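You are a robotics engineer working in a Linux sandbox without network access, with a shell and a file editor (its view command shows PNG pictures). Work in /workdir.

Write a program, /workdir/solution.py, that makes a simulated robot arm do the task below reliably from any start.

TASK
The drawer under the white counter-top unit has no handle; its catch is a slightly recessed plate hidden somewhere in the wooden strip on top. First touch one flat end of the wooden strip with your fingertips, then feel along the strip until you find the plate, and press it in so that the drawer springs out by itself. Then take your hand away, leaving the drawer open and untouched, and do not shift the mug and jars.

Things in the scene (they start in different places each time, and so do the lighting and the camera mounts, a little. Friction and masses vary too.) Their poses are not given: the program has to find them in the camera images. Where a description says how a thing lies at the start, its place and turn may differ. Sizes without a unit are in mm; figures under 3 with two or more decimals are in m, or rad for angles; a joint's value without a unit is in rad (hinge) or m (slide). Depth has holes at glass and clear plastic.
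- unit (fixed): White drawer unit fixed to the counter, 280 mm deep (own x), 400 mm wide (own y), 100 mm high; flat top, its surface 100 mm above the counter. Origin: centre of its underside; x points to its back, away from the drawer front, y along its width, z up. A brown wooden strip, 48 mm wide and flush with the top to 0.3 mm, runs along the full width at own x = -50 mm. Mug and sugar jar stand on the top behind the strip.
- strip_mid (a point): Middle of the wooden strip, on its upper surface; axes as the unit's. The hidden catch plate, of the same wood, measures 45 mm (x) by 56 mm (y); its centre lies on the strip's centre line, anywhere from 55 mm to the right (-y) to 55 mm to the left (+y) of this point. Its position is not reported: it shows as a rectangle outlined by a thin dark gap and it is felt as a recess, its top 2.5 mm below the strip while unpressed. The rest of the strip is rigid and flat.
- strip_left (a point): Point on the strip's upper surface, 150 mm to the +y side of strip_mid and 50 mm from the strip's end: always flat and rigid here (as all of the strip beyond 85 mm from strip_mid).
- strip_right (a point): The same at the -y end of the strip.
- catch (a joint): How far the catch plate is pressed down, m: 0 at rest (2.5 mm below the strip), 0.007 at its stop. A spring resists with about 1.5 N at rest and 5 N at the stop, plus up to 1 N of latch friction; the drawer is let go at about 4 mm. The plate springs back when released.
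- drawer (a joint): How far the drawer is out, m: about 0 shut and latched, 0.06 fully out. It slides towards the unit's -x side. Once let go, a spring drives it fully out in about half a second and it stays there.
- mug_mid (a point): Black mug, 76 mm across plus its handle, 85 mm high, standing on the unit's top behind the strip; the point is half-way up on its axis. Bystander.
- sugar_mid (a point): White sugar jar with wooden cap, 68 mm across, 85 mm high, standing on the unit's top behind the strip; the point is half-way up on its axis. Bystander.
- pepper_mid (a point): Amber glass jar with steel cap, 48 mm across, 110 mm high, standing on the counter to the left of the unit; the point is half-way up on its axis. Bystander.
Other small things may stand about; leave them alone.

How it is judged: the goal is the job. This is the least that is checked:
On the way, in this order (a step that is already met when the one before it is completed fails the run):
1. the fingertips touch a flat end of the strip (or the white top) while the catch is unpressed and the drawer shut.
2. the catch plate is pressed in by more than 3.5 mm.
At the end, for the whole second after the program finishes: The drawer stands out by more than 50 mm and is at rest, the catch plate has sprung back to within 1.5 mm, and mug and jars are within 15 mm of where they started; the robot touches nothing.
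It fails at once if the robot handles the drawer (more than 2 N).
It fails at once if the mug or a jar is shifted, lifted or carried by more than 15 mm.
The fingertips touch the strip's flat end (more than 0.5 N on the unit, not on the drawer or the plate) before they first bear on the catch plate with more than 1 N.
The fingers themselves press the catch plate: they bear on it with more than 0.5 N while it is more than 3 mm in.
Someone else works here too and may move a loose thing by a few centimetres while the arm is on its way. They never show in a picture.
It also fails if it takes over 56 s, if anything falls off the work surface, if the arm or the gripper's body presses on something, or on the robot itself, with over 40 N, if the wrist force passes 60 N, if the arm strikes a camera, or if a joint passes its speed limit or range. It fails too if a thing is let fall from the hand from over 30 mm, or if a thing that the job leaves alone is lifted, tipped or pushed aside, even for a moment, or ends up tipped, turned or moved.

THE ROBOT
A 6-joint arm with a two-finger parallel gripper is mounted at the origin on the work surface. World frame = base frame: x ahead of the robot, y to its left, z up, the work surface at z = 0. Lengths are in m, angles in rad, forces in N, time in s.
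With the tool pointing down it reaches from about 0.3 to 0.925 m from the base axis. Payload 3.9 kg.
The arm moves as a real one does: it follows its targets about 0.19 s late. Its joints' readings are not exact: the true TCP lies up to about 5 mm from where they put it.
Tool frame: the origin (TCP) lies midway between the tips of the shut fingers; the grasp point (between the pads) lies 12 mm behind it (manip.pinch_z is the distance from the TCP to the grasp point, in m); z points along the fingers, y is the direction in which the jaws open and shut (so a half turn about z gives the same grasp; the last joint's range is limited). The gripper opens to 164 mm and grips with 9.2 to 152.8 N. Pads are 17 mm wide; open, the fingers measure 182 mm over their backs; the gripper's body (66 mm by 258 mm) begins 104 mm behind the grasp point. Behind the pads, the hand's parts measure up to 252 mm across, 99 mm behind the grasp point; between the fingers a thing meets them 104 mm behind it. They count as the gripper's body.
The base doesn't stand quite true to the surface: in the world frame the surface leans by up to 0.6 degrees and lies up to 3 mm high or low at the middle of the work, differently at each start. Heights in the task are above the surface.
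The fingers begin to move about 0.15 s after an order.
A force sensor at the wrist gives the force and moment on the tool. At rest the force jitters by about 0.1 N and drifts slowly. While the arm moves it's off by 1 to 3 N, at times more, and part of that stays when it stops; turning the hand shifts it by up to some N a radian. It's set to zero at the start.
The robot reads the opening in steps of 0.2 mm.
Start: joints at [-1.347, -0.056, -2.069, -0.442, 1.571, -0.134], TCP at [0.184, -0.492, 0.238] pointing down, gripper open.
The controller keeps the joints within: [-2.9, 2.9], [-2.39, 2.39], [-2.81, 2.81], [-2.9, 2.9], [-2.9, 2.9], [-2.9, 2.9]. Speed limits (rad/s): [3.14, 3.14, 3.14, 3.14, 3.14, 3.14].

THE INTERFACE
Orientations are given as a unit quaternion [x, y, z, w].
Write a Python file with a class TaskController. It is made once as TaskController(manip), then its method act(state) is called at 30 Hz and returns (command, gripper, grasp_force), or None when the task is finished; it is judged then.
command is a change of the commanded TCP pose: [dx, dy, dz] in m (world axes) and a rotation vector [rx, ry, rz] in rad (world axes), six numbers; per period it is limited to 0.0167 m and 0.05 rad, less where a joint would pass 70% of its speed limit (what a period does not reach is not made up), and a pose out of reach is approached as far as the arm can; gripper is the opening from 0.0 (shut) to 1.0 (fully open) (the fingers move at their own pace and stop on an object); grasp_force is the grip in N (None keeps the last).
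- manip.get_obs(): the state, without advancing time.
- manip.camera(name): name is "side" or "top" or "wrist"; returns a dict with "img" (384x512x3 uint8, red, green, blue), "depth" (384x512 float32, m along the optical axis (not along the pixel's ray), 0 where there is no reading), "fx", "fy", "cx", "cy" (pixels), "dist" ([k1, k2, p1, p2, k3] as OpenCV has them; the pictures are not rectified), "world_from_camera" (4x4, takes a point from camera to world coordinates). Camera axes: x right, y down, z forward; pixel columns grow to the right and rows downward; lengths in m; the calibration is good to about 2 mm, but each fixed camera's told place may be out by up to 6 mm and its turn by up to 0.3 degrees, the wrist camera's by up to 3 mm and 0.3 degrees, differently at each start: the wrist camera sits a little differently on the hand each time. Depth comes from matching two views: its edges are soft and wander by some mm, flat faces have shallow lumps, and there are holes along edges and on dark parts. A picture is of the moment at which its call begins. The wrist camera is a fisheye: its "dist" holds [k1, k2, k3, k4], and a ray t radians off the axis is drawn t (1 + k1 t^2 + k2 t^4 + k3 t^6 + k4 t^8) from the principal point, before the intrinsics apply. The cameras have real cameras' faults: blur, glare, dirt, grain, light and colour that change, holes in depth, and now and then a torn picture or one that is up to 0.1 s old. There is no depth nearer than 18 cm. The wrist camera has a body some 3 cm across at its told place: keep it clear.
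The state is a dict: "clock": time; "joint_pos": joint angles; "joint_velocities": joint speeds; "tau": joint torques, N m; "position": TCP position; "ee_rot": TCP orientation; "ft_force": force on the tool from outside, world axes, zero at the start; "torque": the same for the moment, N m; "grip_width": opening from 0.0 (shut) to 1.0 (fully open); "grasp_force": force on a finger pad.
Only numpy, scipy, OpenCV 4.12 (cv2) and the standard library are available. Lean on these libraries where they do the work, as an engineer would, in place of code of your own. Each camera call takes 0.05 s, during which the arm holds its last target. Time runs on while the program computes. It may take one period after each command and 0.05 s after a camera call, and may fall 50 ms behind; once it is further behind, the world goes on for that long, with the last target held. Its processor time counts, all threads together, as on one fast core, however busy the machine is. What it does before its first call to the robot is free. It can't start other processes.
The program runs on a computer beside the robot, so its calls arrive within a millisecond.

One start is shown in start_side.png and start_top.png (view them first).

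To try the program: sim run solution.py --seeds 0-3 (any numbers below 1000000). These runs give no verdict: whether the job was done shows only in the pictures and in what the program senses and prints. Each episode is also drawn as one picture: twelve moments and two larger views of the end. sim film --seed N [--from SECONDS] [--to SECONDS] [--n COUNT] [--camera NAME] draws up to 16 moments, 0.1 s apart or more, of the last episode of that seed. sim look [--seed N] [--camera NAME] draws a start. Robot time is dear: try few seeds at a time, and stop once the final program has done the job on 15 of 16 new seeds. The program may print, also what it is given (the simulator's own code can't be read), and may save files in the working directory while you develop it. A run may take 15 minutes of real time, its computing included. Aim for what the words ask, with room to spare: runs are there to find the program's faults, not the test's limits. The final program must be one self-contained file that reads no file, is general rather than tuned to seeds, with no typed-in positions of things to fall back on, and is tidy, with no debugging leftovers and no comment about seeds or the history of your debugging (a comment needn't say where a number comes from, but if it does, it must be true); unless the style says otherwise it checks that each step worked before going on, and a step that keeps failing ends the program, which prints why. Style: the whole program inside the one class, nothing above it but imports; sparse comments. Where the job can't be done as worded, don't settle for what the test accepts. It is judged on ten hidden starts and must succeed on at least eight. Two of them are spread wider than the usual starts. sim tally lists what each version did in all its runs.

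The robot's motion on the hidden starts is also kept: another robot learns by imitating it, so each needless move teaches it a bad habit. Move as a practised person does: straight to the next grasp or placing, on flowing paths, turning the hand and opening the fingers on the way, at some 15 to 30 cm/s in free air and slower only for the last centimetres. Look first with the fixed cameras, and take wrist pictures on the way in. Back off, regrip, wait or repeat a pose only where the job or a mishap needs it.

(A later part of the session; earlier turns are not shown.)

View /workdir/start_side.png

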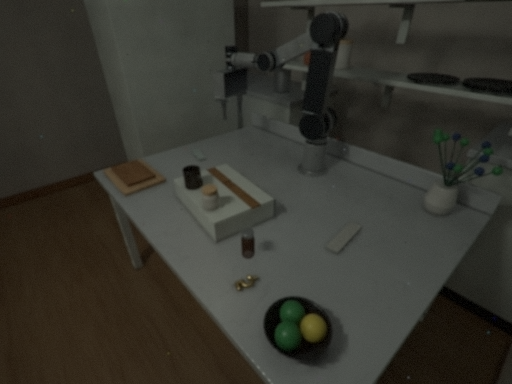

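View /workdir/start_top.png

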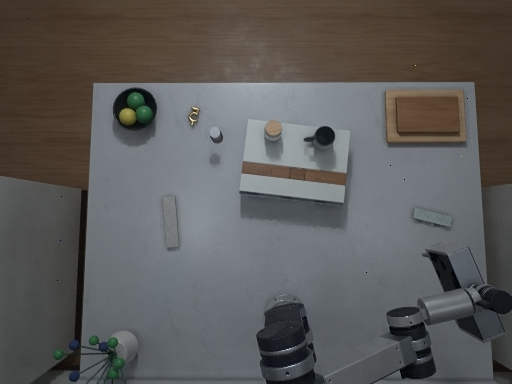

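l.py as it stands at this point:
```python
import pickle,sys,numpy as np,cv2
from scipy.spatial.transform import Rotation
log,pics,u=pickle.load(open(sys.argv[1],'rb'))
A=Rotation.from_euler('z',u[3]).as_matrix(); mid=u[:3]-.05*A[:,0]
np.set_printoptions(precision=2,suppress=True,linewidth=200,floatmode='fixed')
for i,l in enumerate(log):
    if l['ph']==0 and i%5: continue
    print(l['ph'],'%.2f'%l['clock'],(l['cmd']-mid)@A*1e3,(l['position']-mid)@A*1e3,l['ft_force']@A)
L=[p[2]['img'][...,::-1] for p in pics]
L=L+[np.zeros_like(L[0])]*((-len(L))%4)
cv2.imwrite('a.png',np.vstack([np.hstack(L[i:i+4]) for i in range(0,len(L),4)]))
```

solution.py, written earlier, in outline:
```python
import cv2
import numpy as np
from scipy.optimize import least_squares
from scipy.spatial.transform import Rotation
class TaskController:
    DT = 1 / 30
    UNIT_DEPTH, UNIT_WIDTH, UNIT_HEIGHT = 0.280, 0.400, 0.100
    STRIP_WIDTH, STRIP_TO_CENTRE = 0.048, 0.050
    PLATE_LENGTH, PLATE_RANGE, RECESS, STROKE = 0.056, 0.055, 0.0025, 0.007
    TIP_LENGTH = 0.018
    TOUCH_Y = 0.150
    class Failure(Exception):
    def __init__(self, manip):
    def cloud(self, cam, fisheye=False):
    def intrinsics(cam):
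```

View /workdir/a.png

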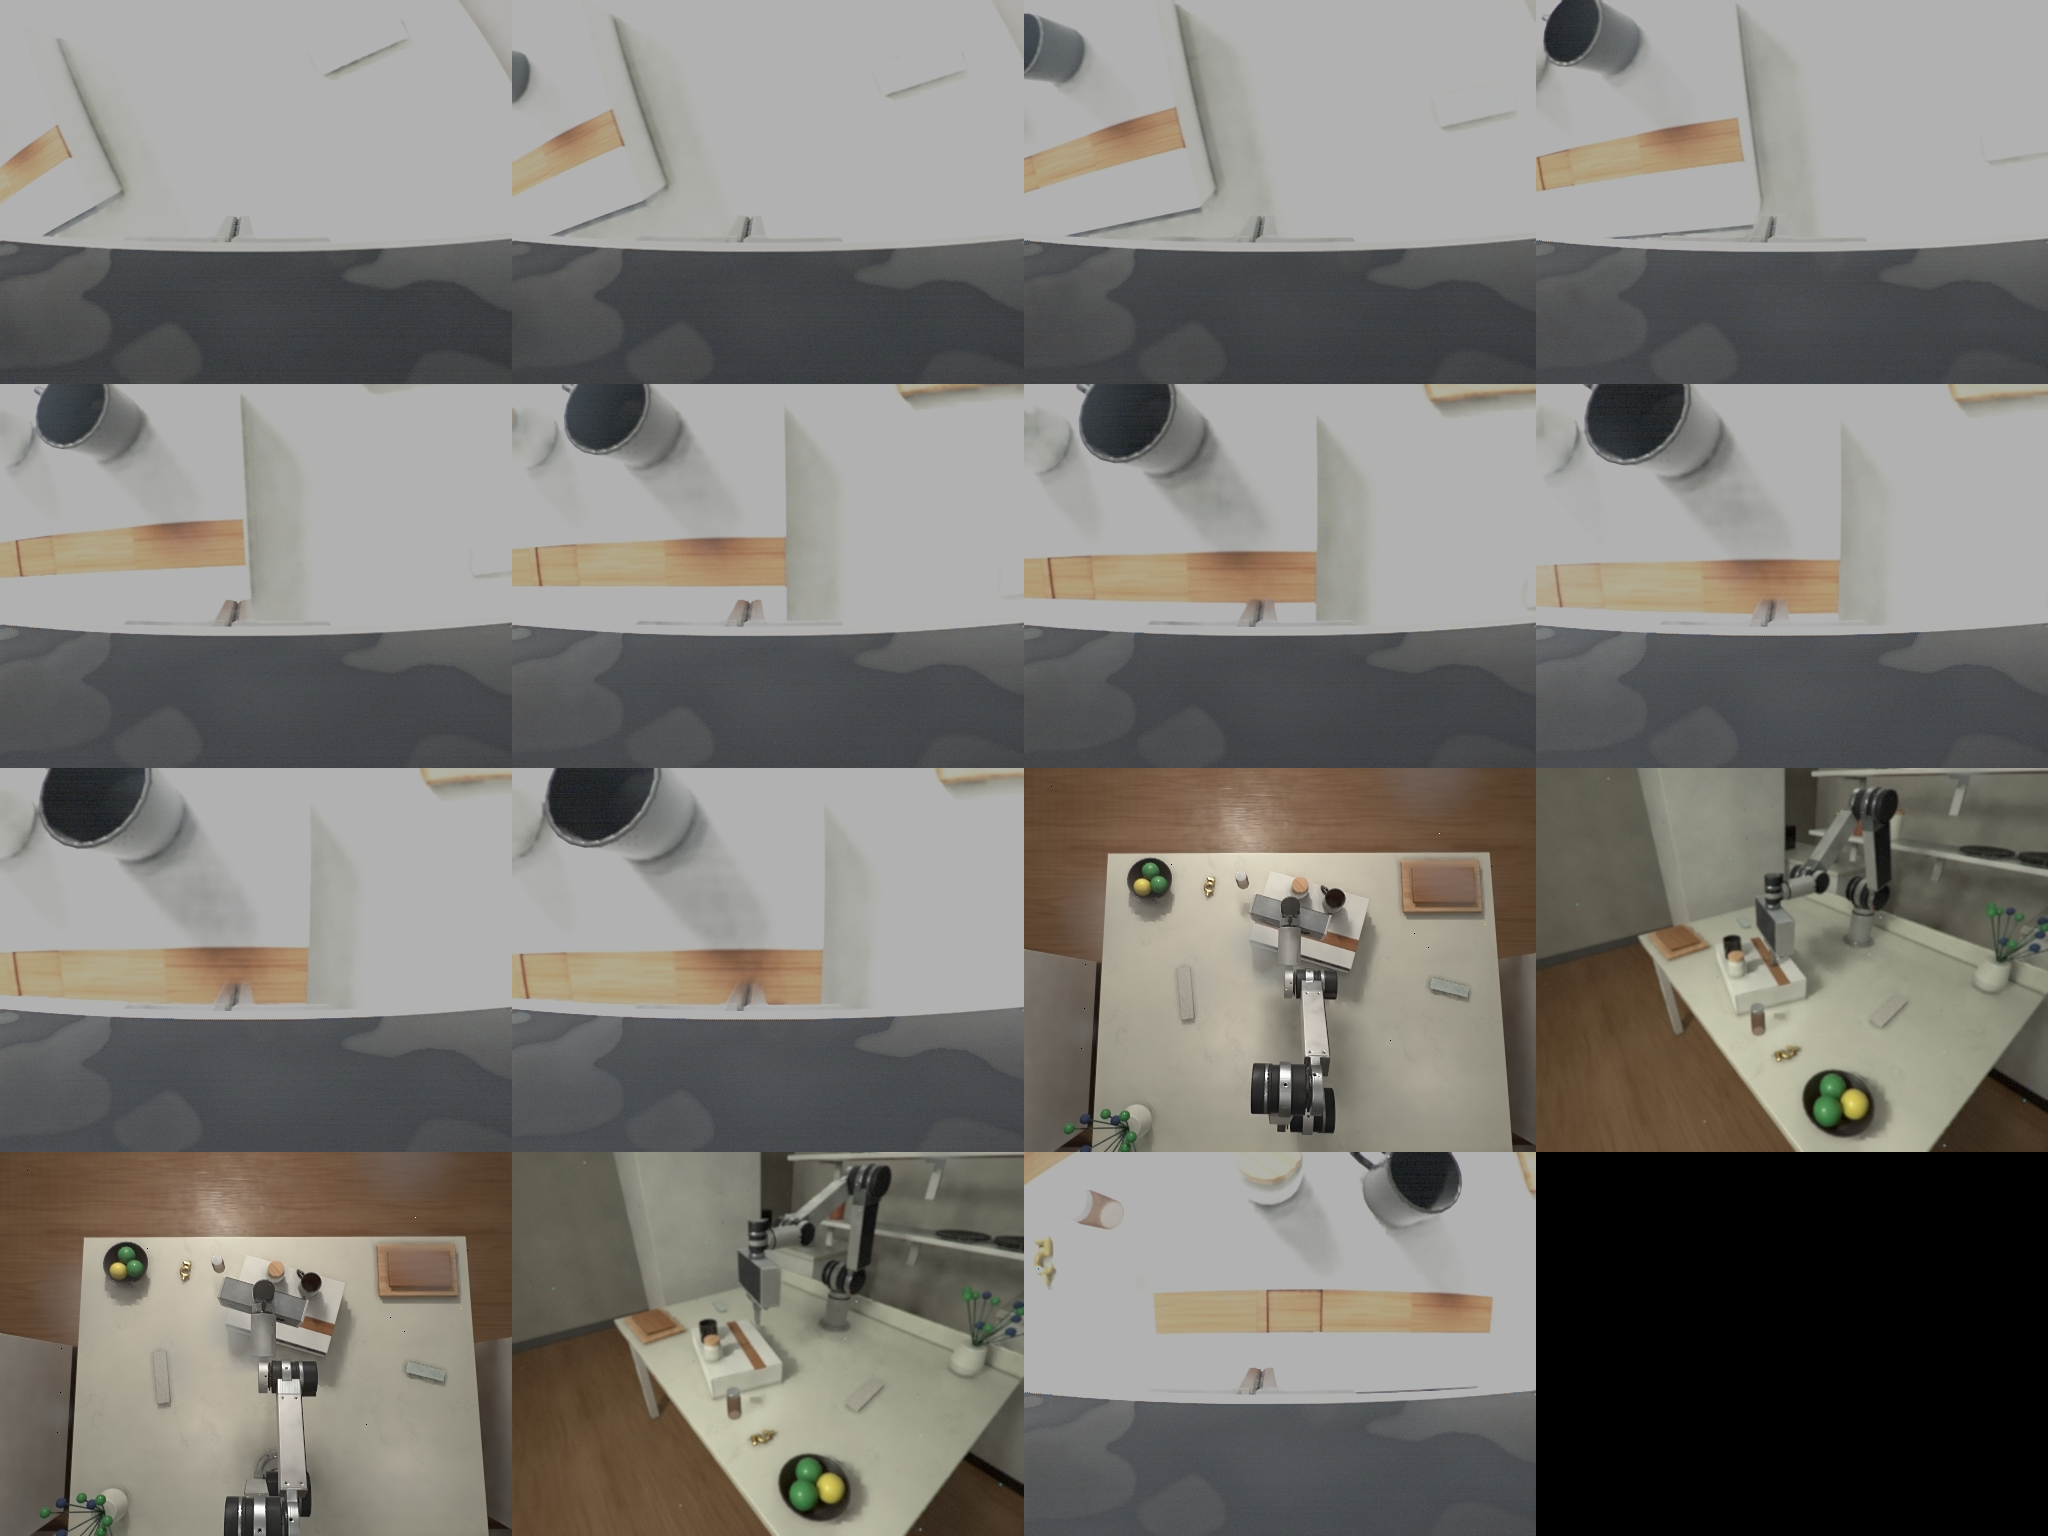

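```bash
cd /workdir; cat > solution.py <<'E'
import cv2
import numpy as np
from scipy.spatial.transform import Rotation


class TaskController:
    """Finds the strip by sight and the catch plate by touch, presses it and withdraws.

    Poses on the unit are in the strip frame: origin at the strip's middle, the unit's axes.
    """

    UNIT_DEPTH, UNIT_WIDTH, UNIT_HEIGHT = 0.280, 0.400, 0.100
    STRIP_WIDTH, STRIP_TO_CENTRE = 0.048, 0.050
    PLATE_RANGE, RECESS = 0.055, 0.0025
    EDGE_TO_MIDDLE = 0.020  # fingertip travel from dropping off the plate's edge to its middle
    TOUCH_Y = -0.150
    HOVER = 0.006
    PRESS_DEPTH, RELEASE_DEPTH = 0.0088, 0.0070  # below the strip
    FEEL_FORCE = 6.0
    GRIP_FORCE = 15.0
    DT, LAG = 1 / 30, 0.19
    TRAVEL_SPEED, SLIDE_SPEED, CREEP_SPEED = 0.22, 0.045, 0.0035

    class Failure(Exception):
        """A step did not work."""

    def __init__(self, manip):
        cv2.setNumThreads(1)
        self.manip = manip
        self.rays = {}
        self.steps = self.job()
        self.state = self.target = self.target_turn = None
        self.origin = self.axes = self.rest_force = None

    def act(self, state):
        self.state = state
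        try:
            return next(self.steps, None)
        except self.Failure as failure:
            print(f"Stopped: {failure}")
            return None

    # The job

    def job(self):
        self.target = np.array(self.state["position"], float)
        self.target_turn = Rotation.from_quat(self.state["ee_rot"])
        yield from self.locate_unit()
        for _ in range(3):
            try:
                yield from self.approach()
                level = yield from self.touch()
                level = yield from self.feel(level)
                yield from self.press(level)
                problem = "the drawer stayed shut after the plate was pressed"
            except self.Failure as failure:
                problem = str(failure)
            yield from self.withdraw()
            if (yield from self.drawer_is_out()):
                print("Done: the drawer is open.")
                return
            print(f"Attempt failed: {problem}")
        raise self.Failure(problem)

    def locate_unit(self):
        for _ in range(5):
            poses = [self.find_unit(self.look(name)) for name in ("top", "side")]
            poses = [pose for pose in poses if pose is not None]
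            if poses:
                self.set_frame(np.mean(poses, axis=0))
                return
            yield self.command(self.target)
        raise self.Failure("the fixed cameras do not show the unit")

    def approach(self):
        """One arc to just above the strip's near end, corrected by wrist pictures on the way."""
        start, start_turn = self.target.copy(), self.target_turn
        pose = np.r_[self.origin, self.axes.as_rotvec()[2]]
        goal = np.array([0, self.TOUCH_Y, self.HOVER])
        length = np.linalg.norm(self.to_world(goal) - start)
        duration = 0.7 + length / self.TRAVEL_SPEED
        sightings, began, last_look, phase = [], self.manip.get_obs()["clock"], -np.inf, 0.0
        while phase < 1:
            now = self.manip.get_obs()["clock"]
            if np.linalg.norm(self.tip() - goal) < 0.2 and now - last_look > 0.2:
                last_look = now
                sightings += self.sight_strip(self.look("wrist"))
                now = self.manip.get_obs()["clock"]
            if sightings:
                pose += 0.3 * (np.median(sightings[-5:], axis=0) - pose)
                self.set_frame(pose)
            phase = min(1.0, (now + self.DT - began) / duration)
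            end = self.to_world(goal)
            above = end + [0, 0, min(0.13, 0.6 * length)]
            turn = (self.hand_turn() * start_turn.inv()) ** self.ease(phase / 0.75) * start_turn
            yield self.command(self.bezier(start, 0.6 * start + 0.4 * above, above, end, self.ease(phase)), turn)
        self.sightings = sightings
        if not sightings:
            raise self.Failure("the wrist camera does not show the strip")

    def touch(self):
        """Creep down onto the flat end; returns the height at which it is met."""
        forces = []
        goal = np.array([0, self.TOUCH_Y, self.HOVER])
        while goal[2] > -0.015:
            forces.append(self.state["ft_force"])
            self.rest_force = np.median(forces[-10:], axis=0)
            settled = self.tip()[2] - goal[2] < 0.003
            if self.force()[2] > (2.5 if settled else 6.0):
                return self.tip()[2]
            goal[2] -= self.CREEP_SPEED * self.DT
            yield self.command(self.to_world(goal))
        raise self.Failure("the fingertips did not meet the strip")

    def feel(self, level):
        """Slide with a light force until the fingertips sink into the recess; returns the strip's height there."""
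        y, z, speed = self.TOUCH_Y, level - 0.0005, 0.0
        last_contact = self.tip()[1]
        deadline = self.state["clock"] + 10
        while last_contact < self.PLATE_RANGE + 0.005 and self.state["clock"] < deadline:
            tip, force = self.tip(), self.force()
            if np.linalg.norm(force) > 35:
                raise self.Failure("the fingertips ran into something on the strip")
            sunk = level - tip[2]
            if force[2] > 2.0 and sunk < 0.001:
                level += 0.3 * (tip[2] - level)
                last_contact = tip[1]
            left = last_contact + self.EDGE_TO_MIDDLE - y
            if sunk > 0.6 * self.RECESS and left < 0.002:
                return level
            speed = np.clip(8 * left, 0, min(self.SLIDE_SPEED, speed + 0.15 * self.DT))
            y += speed * self.DT
            if force[2] < 2.0 and sunk > 0.0002:
                z -= 0.005 * self.DT
            else:
                z += np.clip(0.00025 * (force[2] - self.FEEL_FORCE), -0.002, 0.002) * self.DT
            yield self.command(self.to_world([0, y, z]))
        raise self.Failure("no recess was felt along the strip")

    def press(self, level):
        goal = self.to_strip(self.target)
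        bottom = level - self.PRESS_DEPTH
        for _ in range(60):
            depth = level - self.tip()[2]
            if self.force()[2] > 10 or depth > self.PRESS_DEPTH - 0.0008:
                break
            goal[2] = max(bottom, goal[2] - 0.012 * self.DT)
            yield self.command(self.to_world(goal))
        if depth < self.RELEASE_DEPTH:
            raise self.Failure(f"the press ended only {depth * 1000:.1f} mm below the strip")

    def withdraw(self):
        start = self.target.copy()
        end = self.to_world([-0.04, self.to_strip(start)[1], 0.14])
        ticks = 27
        for tick in range(1, ticks + 1):
            yield self.command(self.bezier(start, start + [0, 0, 0.05], start + [0, 0, 0.10], end, self.ease(tick / ticks)))

    def drawer_is_out(self):
        for _ in range(2):
            if any(self.drawer_travel(self.look(name)) > 0.045 for name in ("top", "side")):
                return True
            yield self.command(self.target)
        return False

    # Motion and frames

    def command(self, position, turn=None):
        step = self.limit(position - self.target, 0.016)
        spin = np.zeros(3) if turn is None else self.limit((turn * self.target_turn.inv()).as_rotvec(), 0.045)
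        self.target = self.target + step
        self.target_turn = Rotation.from_rotvec(spin) * self.target_turn
        return np.r_[step, spin], 0.0, self.GRIP_FORCE

    @staticmethod
    def limit(vector, size):
        return vector * size / max(np.linalg.norm(vector), size)

    @staticmethod
    def ease(phase):
        phase = min(phase, 1.0)
        return phase * phase * (3 - 2 * phase)

    @staticmethod
    def bezier(a, b, c, d, s):
        return (1 - s) ** 3 * a + 3 * s * (1 - s) ** 2 * b + 3 * s * s * (1 - s) * c + s ** 3 * d

    def set_frame(self, pose):
        self.origin, self.axes = pose[:3].copy(), Rotation.from_euler("z", pose[3])

    def to_world(self, points):
        return np.asarray(points) @ self.axes.as_matrix().T + self.origin

    def to_strip(self, points):
        return (points - self.origin) @ self.axes.as_matrix()

    def tip(self):
        return self.to_strip(self.state["position"])

    def force(self):
        return (self.state["ft_force"] - self.rest_force) @ self.axes.as_matrix()

    def hand_turn(self):
        """Fingers down, the gripper's long side along the strip, the camera towards the back."""
        return self.axes * Rotation.from_euler("x", np.pi)

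    # Vision

    def look(self, name):
        cam = dict(self.manip.camera(name), name=name)
        cam["lens"] = cv2.fisheye if name == "wrist" else cv2
        cam["K"] = np.array([[cam["fx"], 0, cam["cx"]], [0, cam["fy"], cam["cy"]], [0, 0, 1.0]])
        cam["dist"] = np.asarray(cam["dist"], float)
        return cam

    def cloud(self, cam):
        """World points of the depth picture, thinned to every second row and column."""
        depth = cam["depth"][::2, ::2]
        if cam["name"] not in self.rays:
            v, u = 2.0 * np.indices(depth.shape)
            xy = cam["lens"].undistortPoints(np.stack([u, v], -1).reshape(-1, 1, 2), cam["K"], cam["dist"])
            self.rays[cam["name"]] = np.c_[xy.reshape(-1, 2), np.ones(depth.size)]
        z, pose = depth.ravel(), cam["world_from_camera"]
        return (self.rays[cam["name"]][z > 0] * z[z > 0, None]) @ pose[:3, :3].T + pose[:3, 3]

    @staticmethod
    def sample(cam, points):
        """Colours at a grid of world points; black outside the picture."""
        pose = cam["world_from_camera"]
        local = (points.reshape(-1, 1, 3) - pose[:3, 3]) @ pose[:3, :3]
        uv, _ = cam["lens"].projectPoints(local, np.zeros(3), np.zeros(3), cam["K"], cam["dist"])
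        uv = uv.reshape(*points.shape[:2], 2).astype(np.float32)
        return cv2.remap(cv2.blur(cam["img"], (3, 3)), uv, None, cv2.INTER_LINEAR).astype(np.float32)

    def find_unit(self, cam):
        """Strip pose (x, y, z, yaw) from the outline of the unit's top in depth, or None."""
        points = self.cloud(cam)
        points = points[(np.linalg.norm(points[:, :2], axis=1) < 1.15) & (points[:, 0] > 0.1)]
        counter = points[np.abs(points[:, 2]) < 0.03, 2]
        if len(counter) < 500:
            return None
        top = points[np.abs(points[:, 2] - np.median(counter) - self.UNIT_HEIGHT) < 0.015]
        cells = tuple(((top[:, :2] + [0, 1.2]) / 0.01).astype(int).T)
        grid = np.zeros((120, 240), np.uint8)
        grid[cells] = 1
        grid = cv2.morphologyEx(grid, cv2.MORPH_CLOSE, np.ones((3, 3)))
        grid = cv2.morphologyEx(grid, cv2.MORPH_OPEN, np.ones((3, 3)))
        count, labels, stats, _ = cv2.connectedComponentsWithStats(grid)
        if count < 2:
            return None
        top = top[labels[cells] == 1 + stats[1:, cv2.CC_STAT_AREA].argmax()]
        (x, y), size, angle = cv2.minAreaRect(top[:, :2].astype(np.float32))
        if np.abs(np.sort(size) - [self.UNIT_DEPTH, self.UNIT_WIDTH]).max() > 0.03:
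            return None
        yaw = np.radians((angle + (90 if size[0] < size[1] else 0)) % 180 - 90)
        return np.array([x - self.STRIP_TO_CENTRE * np.cos(yaw), y - self.STRIP_TO_CENTRE * np.sin(yaw),
                         np.median(top[:, 2]), yaw])

    def sight_strip(self, cam):
        """The strip's pose as a wrist picture shows it: a list of one pose, or empty."""
        points = self.to_strip(self.cloud(cam))
        near = (np.abs(points - [0.0, -0.11, 0]) < [0.07, 0.075, 0.015]).all(axis=1)
        if near.sum() < 200:
            return []
        height = np.median(points[near, 2])

        cell = 0.002
        xs, ys = np.arange(-0.06, 0.0601, cell), np.arange(-0.24, 0.06, 2 * cell)
        grid = np.stack([*np.meshgrid(xs, ys, indexing="ij"), np.full((len(xs), len(ys)), height)], -1)
        colour = self.sample(cam, self.to_world(grid)) + 10
        wood = np.log(colour[..., 0] / colour[..., 2])

        # Across the strip, woodiness steps up and, one strip's width later, down again.
        width = round(self.STRIP_WIDTH / cell)
        step = cv2.Sobel(wood, cv2.CV_32F, 0, 1, ksize=3) / 4
        rise, fall = step[:-width], -step[width:]
        rows = (rise + fall).argmax(axis=0)
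        contrast = np.minimum(rise, fall)[rows, np.arange(len(ys))]
        good = contrast > max(0.03, 0.4 * np.percentile(contrast, 80))
        if good.sum() < 25:
            return []
        middle = np.c_[xs[rows] + self.STRIP_WIDTH / 2, ys]
        dx, dy, x0, y0 = cv2.fitLine(middle[good].astype(np.float32), cv2.DIST_HUBER, cell, 1e-4, 1e-4).ravel()
        slope = dx / dy
        good &= np.abs(middle[:, 0] - x0 - slope * (ys - y0)) < 1.5 * cell
        if good.sum() < 25 or abs(slope) > 0.1:
            return []
        slope, offset = np.polyfit(ys[good], middle[good, 0], 1)
        return [np.r_[self.to_world([offset, 0, height]), self.axes.as_rotvec()[2] - np.arctan(slope)]]

    def drawer_travel(self, cam):
        """How far anything of the drawer's height stands out beyond the unit's front."""
        points = self.to_strip(self.cloud(cam))
        out = self.STRIP_TO_CENTRE - self.UNIT_DEPTH / 2 - points[:, 0]
        ahead = (np.abs(out - 0.04) < 0.06) & (np.abs(points[:, 1]) < 0.17) & (np.abs(points[:, 2] + 0.03) < 0.04)
        return np.sort(out[ahead])[-15] if ahead.sum() >= 15 else 0.0
E
cat > w.py <<'E'
import pickle,sys,time,numpy as np
from solution import *
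np.set_printoptions(precision=2,suppress=True,linewidth=200,floatmode='fixed')
log,pics,u=pickle.load(open('e/6472.pkl','rb'))
class M:
    def camera(s,n): return s.c
m=M();T=TaskController(m)
T.set_frame(np.r_[u[0]-.05*np.cos(u[3]),u[1]-.05*np.sin(u[3]),u[2:]])
for n,st,c in pics:
    m.c=c; t=time.time()
    if n=='wrist':
        r=T.sight_strip(T.look(n)); print(T.to_strip(st['position'])*1e3,[(T.to_strip(x[:3])*1e3,np.degrees(x[3]-u[3]).round(2)) for x in r],round(time.time()-t,3), Rotation.from_quat(st['ee_rot']).inv().apply(c['world_from_camera'][:3,3]-st['position'])*1e3)
    else: print(n,T.drawer_travel(T.look(n)))
E
python3 w.py
```

```text
[-142.56 -386.39  138.00] [(array([ 0.15, -0.00,  4.73]), np.float64(0.87))] 0.017 [  72.06   14.14 -232.89]
[-113.66 -336.74  133.37] [(array([2.32, 0.00, 4.85]), np.float64(0.35))] 0.007 [  72.06   14.14 -232.90]
[ -82.27 -285.00  125.91] [(array([ 3.09, -0.00,  4.77]), np.float64(0.34))] 0.007 [  72.06   14.14 -232.89]
[ -54.28 -238.47  114.08] [(array([ 2.71, -0.00,  4.72]), np.float64(0.48))] 0.006 [  72.06   14.14 -232.90]
[ -32.00 -201.28   97.99] [(array([4.00, 0.00, 4.64]), np.float64(0.0))] 0.006 [  72.06   14.14 -232.89]
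[ -15.79 -175.48   79.09] [(array([4.00, 0.00, 4.49]), np.float64(0.0))] 0.006 [  72.06   14.14 -232.90]
[  -5.32 -160.21   59.57] [(array([4.00, 0.00, 4.35]), np.float64(0.0))] 0.006 [  72.06   14.14 -232.89]
[  -1.20 -152.91   40.59] [(array([4.00, 0.00, 4.22]), np.float64(0.0))] 0.006 [  72.06   14.14 -232.89]
[  -0.07 -150.59   26.81] [(array([3.85, 0.00, 4.14]), np.float64(0.14))] 0.006 [  72.06   14.14 -232.89]
[   0.12 -150.15   20.25] [] 0.006 [  72.06   14.14 -232.89]
top 0.004485166181194239
side -0.01001746704835249
top 0.006279550481598367
side -0.002389429629463813
[-29.97  70.54 121.79] [(array([4.00, 0.00, 4.13]), np.float64(0.0))] 0.006 [  72.06   14.14 -232.90]
```

```bash
cd /workdir; cat > wrap.txt <<'E'


_Base = TaskController
class TaskController(_Base):
    def __init__(s, m):
        super().__init__(m); s.log=[]; s.pics=[]; s.id=None
    def look(s, n):
        c=super().look(n)
        s.pics.append((n,s.state,{k:v for k,v in c.items() if k!='lens'},None if s.origin is None else np.r_[s.origin,s.axes.as_rotvec()[2]]))
        return c
    def drawer_travel(s,c):
        r=super().drawer_travel(c); print('drawer',c['name'],round(float(r),4)); return r
    def act(s, st):
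        r=super().act(st)
        g=s.steps.gi_yieldfrom
        s.log.append(dict(st,cmd=s.target.copy(),ph=g.__name__ if g else '-',rest=s.rest_force))
        if r is None:
            import pickle
            s.id='%d'%(s.origin[0]*1e5); print('log',s.id)
            pickle.dump((s.log,s.pics,np.r_[s.origin,s.axes.as_rotvec()[2]]),open('/workdir/e/%s.pkl'%s.id,'wb'))
        return r
E
cat > mk.sh <<'E'
cat solution.py wrap.txt > dev.py
E
cat > l.py <<'E'
import pickle,sys,numpy as np,cv2
from scipy.spatial.transform import Rotation
ims=[]
for f in sys.argv[1:]:
    log,pics,u=pickle.load(open('e/%s.pkl'%f,'rb'))
    A=Rotation.from_euler('z',u[3]).as_matrix(); mid=u[:3]
    t=np.array([l['clock'] for l in log]);C=np.array([(l['cmd']-mid)@A*1e3 for l in log]);P=np.array([(l['position']-mid)@A*1e3 for l in log]);F=np.array([l['ft_force']@A for l in log]);ph=[l['ph'] for l in log]
    im=np.full((400,1000,3),255,'u1'); t0=t[ph.index('touch')]-.3 if 'touch' in ph else 0
    X=lambda t:(t-t0)*110
    for k in range(0,400,20): cv2.line(im,(0,k),(1000,k),(200,200,200) if k!=200 else (0,0,0))
    def pl(y,c): cv2.polylines(im,[np.c_[X(t),np.clip(y,-50,450)].astype('i4')],False,c,1,cv2.LINE_AA)
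    pl(200-C[:,2]*20,(200,200,0));pl(200-P[:,2]*20,(255,0,0));pl(200-F[:,2]*10,(0,0,255));pl(200-F[:,1]*10,(0,160,0));pl(200-P[:,1],(0,0,0))
    for i in range(1,len(t)):
        if ph[i]!=ph[i-1]: cv2.line(im,(int(X(t[i])),0),(int(X(t[i])),400),(150,150,150));cv2.putText(im,ph[i],(int(X(t[i])),12),0,.4,(0,0,0))
    cv2.putText(im,f+' grid 1mm/2N',(5,390),0,.5,(0,0,0)); ims.append(im)
if len(ims)%2: ims.append(ims[0]*0)
cv2.imwrite('a.png',np.vstack([np.hstack(ims[i:i+2]) for i in range(0,len(ims),2)]))
E
sh mk.sh; sim run dev.py --seeds 0-3 | tee o.txt; python3 l.py $(awk '$1=="log"{print $2}' o.txt)
```

View /workdir/a.png

```text
seed 0: ran (13.45 s)
  peaks (forces smoothed over 0.04 s; joint_speed as a share of its limit): {'wrist_N': 12.01, 'joint_speed': 0.21}
  printed:
    drawer top 0.0645
    Done: the drawer is open.
    log 60243
seed 1: ran (11.57 s)
  peaks (forces smoothed over 0.04 s; joint_speed as a share of its limit): {'wrist_N': 14.4, 'joint_speed': 0.24}
  printed:
    drawer top 0.0751
    Done: the drawer is open.
    log 55237
seed 2: ran (12.03 s)
  peaks (forces smoothed over 0.04 s; joint_speed as a share of its limit): {'wrist_N': 9.98, 'joint_speed': 0.21}
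  printed:
    drawer top 0.0612
    Done: the drawer is open.
    log 61793
seed 3: ran (11.93 s)
  peaks (forces smoothed over 0.04 s; joint_speed as a share of its limit): {'wrist_N': 11.85, 'joint_speed': 0.28}
  printed:
    drawer top 0.0692
    Done: the drawer is open.
    log 50143
seed 0 drawn, picture: /workdir/pics/film_18_0.png
seed 1 drawn, picture: /workdir/pics/film_18_1.png
seed 2 drawn, picture: /workdir/pics/film_18_2.png
seed 3 drawn, picture: /workdir/pics/film_18_3.png
4 run
```

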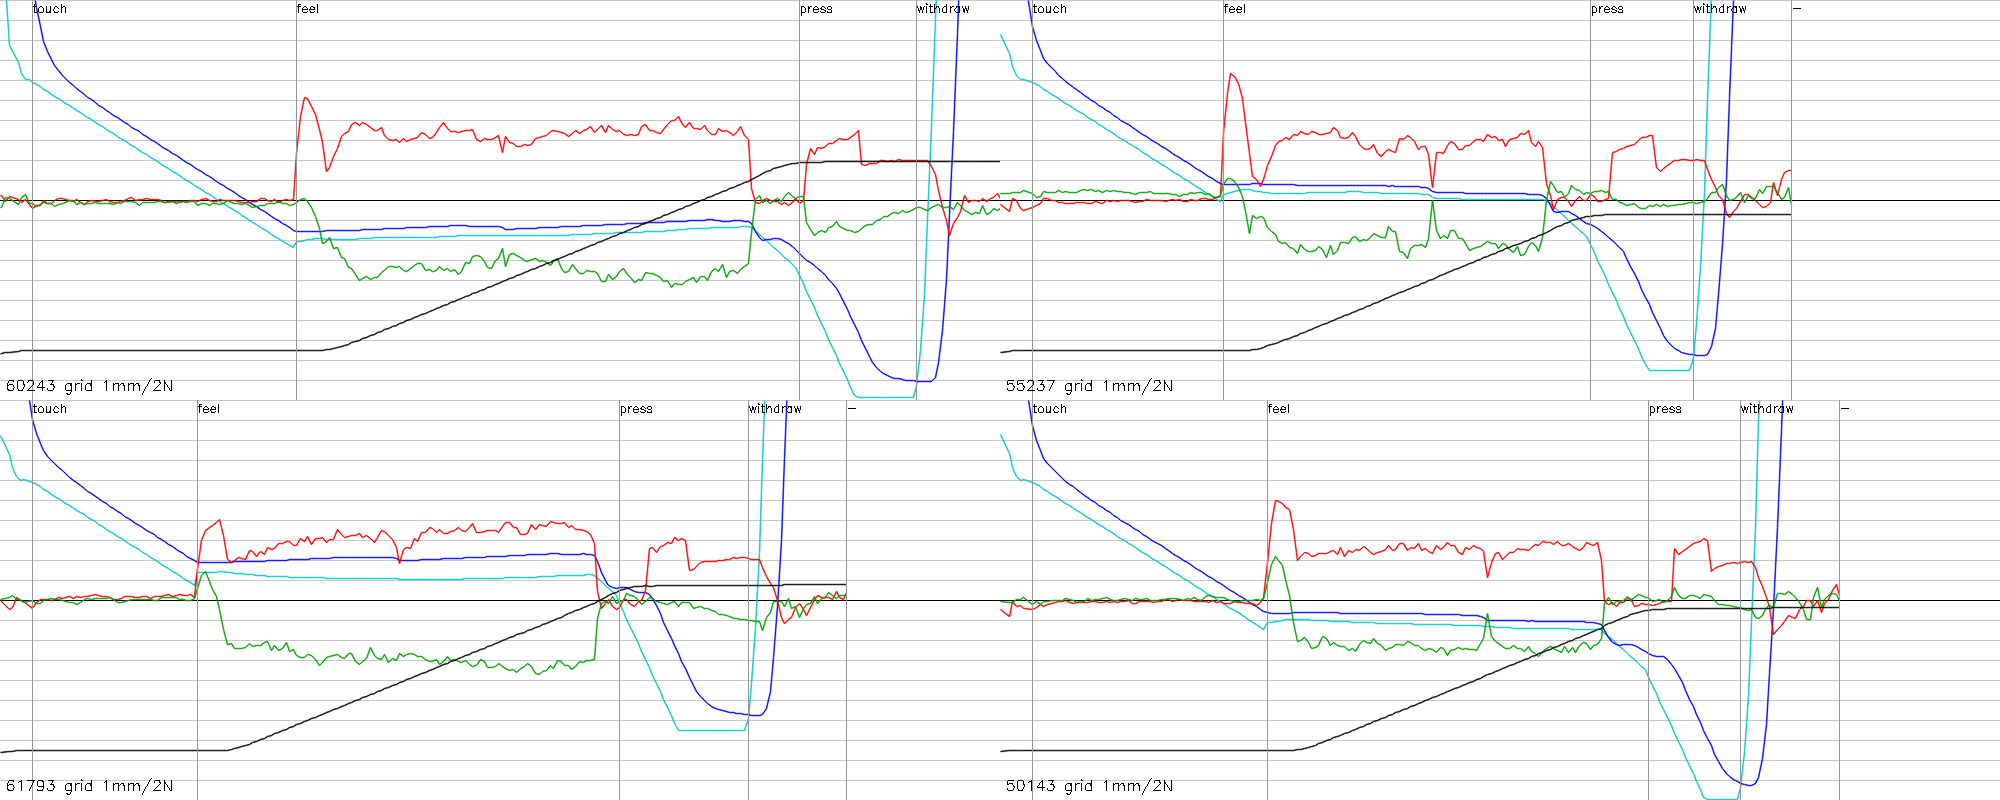

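View /workdir/pics/film_18_1.png

```bash
cd /workdir; sim tally; cat > w.py <<'E'
import pickle,sys,time,numpy as np
from solution import *
np.set_printoptions(precision=1,suppress=True,linewidth=200,floatmode='fixed')
class M:
    def camera(s,n): return s.c
L=[]
for f in sys.argv[1:]:
  log,pics,u=pickle.load(open('e/%s.pkl'%f,'rb'))
  m=M();T=TaskController(m);T.set_frame(u);print(f,u*1e3)
  for n,st,c,pr in pics:
    m.c=c; t=time.time()
    if n=='wrist':
        r=T.sight_strip(T.look(n)); print('  %.2f'%st['clock'],T.to_strip(st['position'])*1e3,[(T.to_strip(x[:3])*1e3,float(np.degrees(x[3]-u[3]).round(2))) for x in r]); L.append(cv2.resize(c['img'][:260,:,::-1],None,fx=.6,fy=.6))
    elif pr is None:
        x=T.find_unit(T.look(n)); print('  ',n,None if x is None else (T.to_strip(x[:3])*1e3,np.degrees(x[3]-u[3]).round(2)))
  L+= [L[0]*0]*(-len(L)%7)
  P=np.array([l['position'] for l in log]);t=np.array([l['clock'] for l in log]); v=np.linalg.norm(np.diff(P,axis=0),axis=1)/np.diff(t); print('  v',(v[:130:4]*100).round(0).astype(int), 'maxdt',np.sort(np.diff(t))[-3:]*1e3)
cv2.imwrite('b.png',np.vstack([np.hstack(L[i:i+7]) for i in range(0,len(L),7)]))
E
python3 w.py $(awk '$1=="log"{print $2}' o.txt)
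```

View /workdir/b.png

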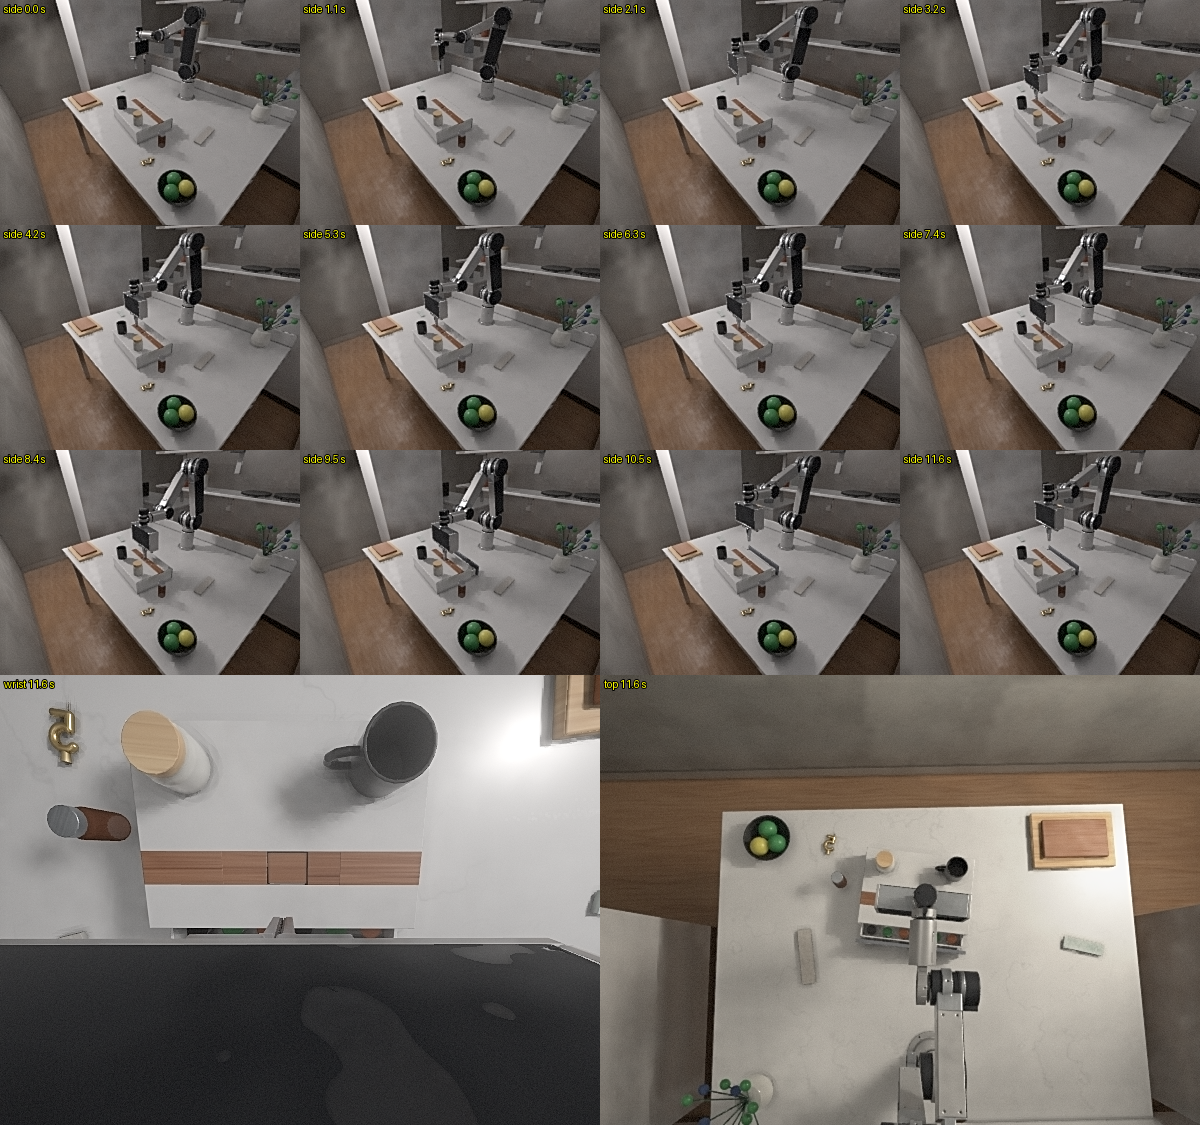

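```text
version 1, grab.py: 1 runs, on seeds 0; peak wrist force 0 N, highest fall 0 mm, largest shift of a thing to be left alone 0 mm
version 2, grab.py: 11 runs, on seeds 1-11; peak wrist force 0 N, highest fall 0 mm, largest shift of a thing to be left alone 0 mm
version 3, exp.py: 2 runs, on seeds 0-1; peak wrist force 60 N, highest fall 0 mm, largest shift of a thing to be left alone 0 mm
version 4, dev.py: 4 runs, on seeds 0-3; peak wrist force 14 N, highest fall 0 mm, largest shift of a thing to be left alone 0 mm
The program as it stands hasn't run.
60243 [ 602.4  -14.6  105.8 -289.4]
   top (array([-1.9, -2.7, -3.8]), np.float64(-0.39))
   side (array([-4.5,  2.7, -5.3]), np.float64(-0.14))
  1.87 [ -86.5 -284.5  111.7] [(array([ 0.0, -0.0,  0.2]), 0.0)]
  2.08 [ -58.1 -238.7   99.4] [(array([ 0.0, -0.0,  0.1]), 0.0)]
  2.30 [ -32.7 -200.3   83.8] [(array([ 0.0, -0.0, -0.0]), 0.0)]
  2.52 [ -15.6 -173.8   63.7] [(array([ 0.0, -0.0, -0.2]), 0.0)]
  2.73 [  -4.8 -158.8   43.2] []
  2.95 [  -1.0 -152.3   23.8] [(array([ 0.0, -0.0, -0.4]), 0.0)]
  v [ 0  1  4  9 13 17 21 25 28 30 31 31 30 29 26 21 16 14 12  9  5  3  1  1  0  0  0  0  0  0  0  0  0] maxdt [ 83.4  83.4 133.3]
55237 [ 552.4   47.4  102.3 -133.0]
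   top (array([ -8.8,   7.5, -11.0]), np.float64(-0.48))
   side (array([-6.2, -7.4, -8.5]), np.float64(-0.71))
  1.93 [ -95.2 -282.0  108.9] [(array([ 0.0, -0.0, -0.1]), 0.0)]
  2.15 [ -65.4 -237.1   95.8] [(array([ 0.0, -0.0,  0.1]), 0.0)]
  2.37 [ -36.2 -199.9   82.4] [(array([ 0.0, -0.0,  0.1]), 0.0)]
  2.58 [ -17.1 -174.0   63.6] [(array([ 0.0, -0.0,  0.0]), 0.0)]
  2.80 [  -5.8 -159.1   43.6] [(array([ 0.0, -0.0, -0.1]), 0.0)]
  3.02 [  -1.3 -152.4   24.8] [(array([ 2.0, -0.0, -0.1]), 0.0)]
  3.23 [  -0.1 -150.5   11.5] [(array([-1.2, -0.0, -0.1]), -0.25)]
  v [ 0  1  4  9 13 17 21 24 27 29 31 31 31 30 23 25 21 16 12  9  8  5  1  1  0  0  0  0  0  0  0  0  0] maxdt [ 83.4  83.4 133.3]
61793 [617.9 -94.9  98.5  70.8]
   top (array([ 0.4, -4.7,  3.2]), np.float64(0.13))
   side (array([ 6.8,  4.7, -5.8]), np.float64(-0.13))
  1.90 [-142.1 -217.6  116.6] [(array([ 0.0,  0.0, -0.4]), 0.0)]
  2.12 [ -93.8 -194.7  103.4] [(array([ 0.0,  0.0, -0.2]), 0.0)]
  2.33 [ -54.8 -175.6   85.7] [(array([ 0.0,  0.0, -0.1]), 0.0)]
  2.55 [ -26.7 -162.4   65.1] [(array([0.0, 0.0, 0.0]), 0.0)]
  2.77 [ -10.0 -155.1   43.7] [(array([0.0, 0.0, 0.1]), 0.0)]
  2.98 [  -1.8 -152.2   25.5] [(array([0.0, 0.0, 0.1]), 0.0)]
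  3.20 [  -0.2 -150.8   11.9] []
  v [ 0  1  4  9 13 17 21 24 27 29 31 31 31 29 23 19 19 16 12  8  6  3  1  0  0  0  0  0  0  0  0  0  0] maxdt [ 83.4  83.4 133.3]
50143 [501.4  13.7 100.5 288.4]
   top (array([-6.8, -3.3, -3.7]), np.float64(-0.03))
   side (array([-5.3,  3.3, -0.6]), np.float64(-0.27))
  1.87 [-148.9 -228.7  115.7] [(array([-1.1, -0.0, -0.2]), 0.4)]
  2.08 [-100.6 -202.4  103.1] [(array([-0.1, -0.0, -0.1]), 0.03)]
  2.30 [ -57.3 -180.0   86.1] [(array([ 0.0,  0.0, -0.1]), 0.0)]
  2.52 [ -27.5 -164.4   65.6] [(array([ 0.0,  0.0, -0.0]), 0.0)]
  2.73 [  -9.5 -155.9   45.0] [(array([ 2.8, -0.0,  0.1]), -0.36)]
  2.95 [  -2.1 -151.7   25.4] [(array([0.0, 0.0, 0.1]), 0.0)]
  3.17 [  -0.2 -150.4   11.7] [(array([-0.9,  0.0,  0.1]), -0.35)]
  v [ 0  1  4  9 13 17 21 24 27 29 31 31 31 29 27 22 16 15 12  9  6  2  1  0  0  0  0  0  0  0  0  0  0] maxdt [ 83.4  83.4 133.3]
```

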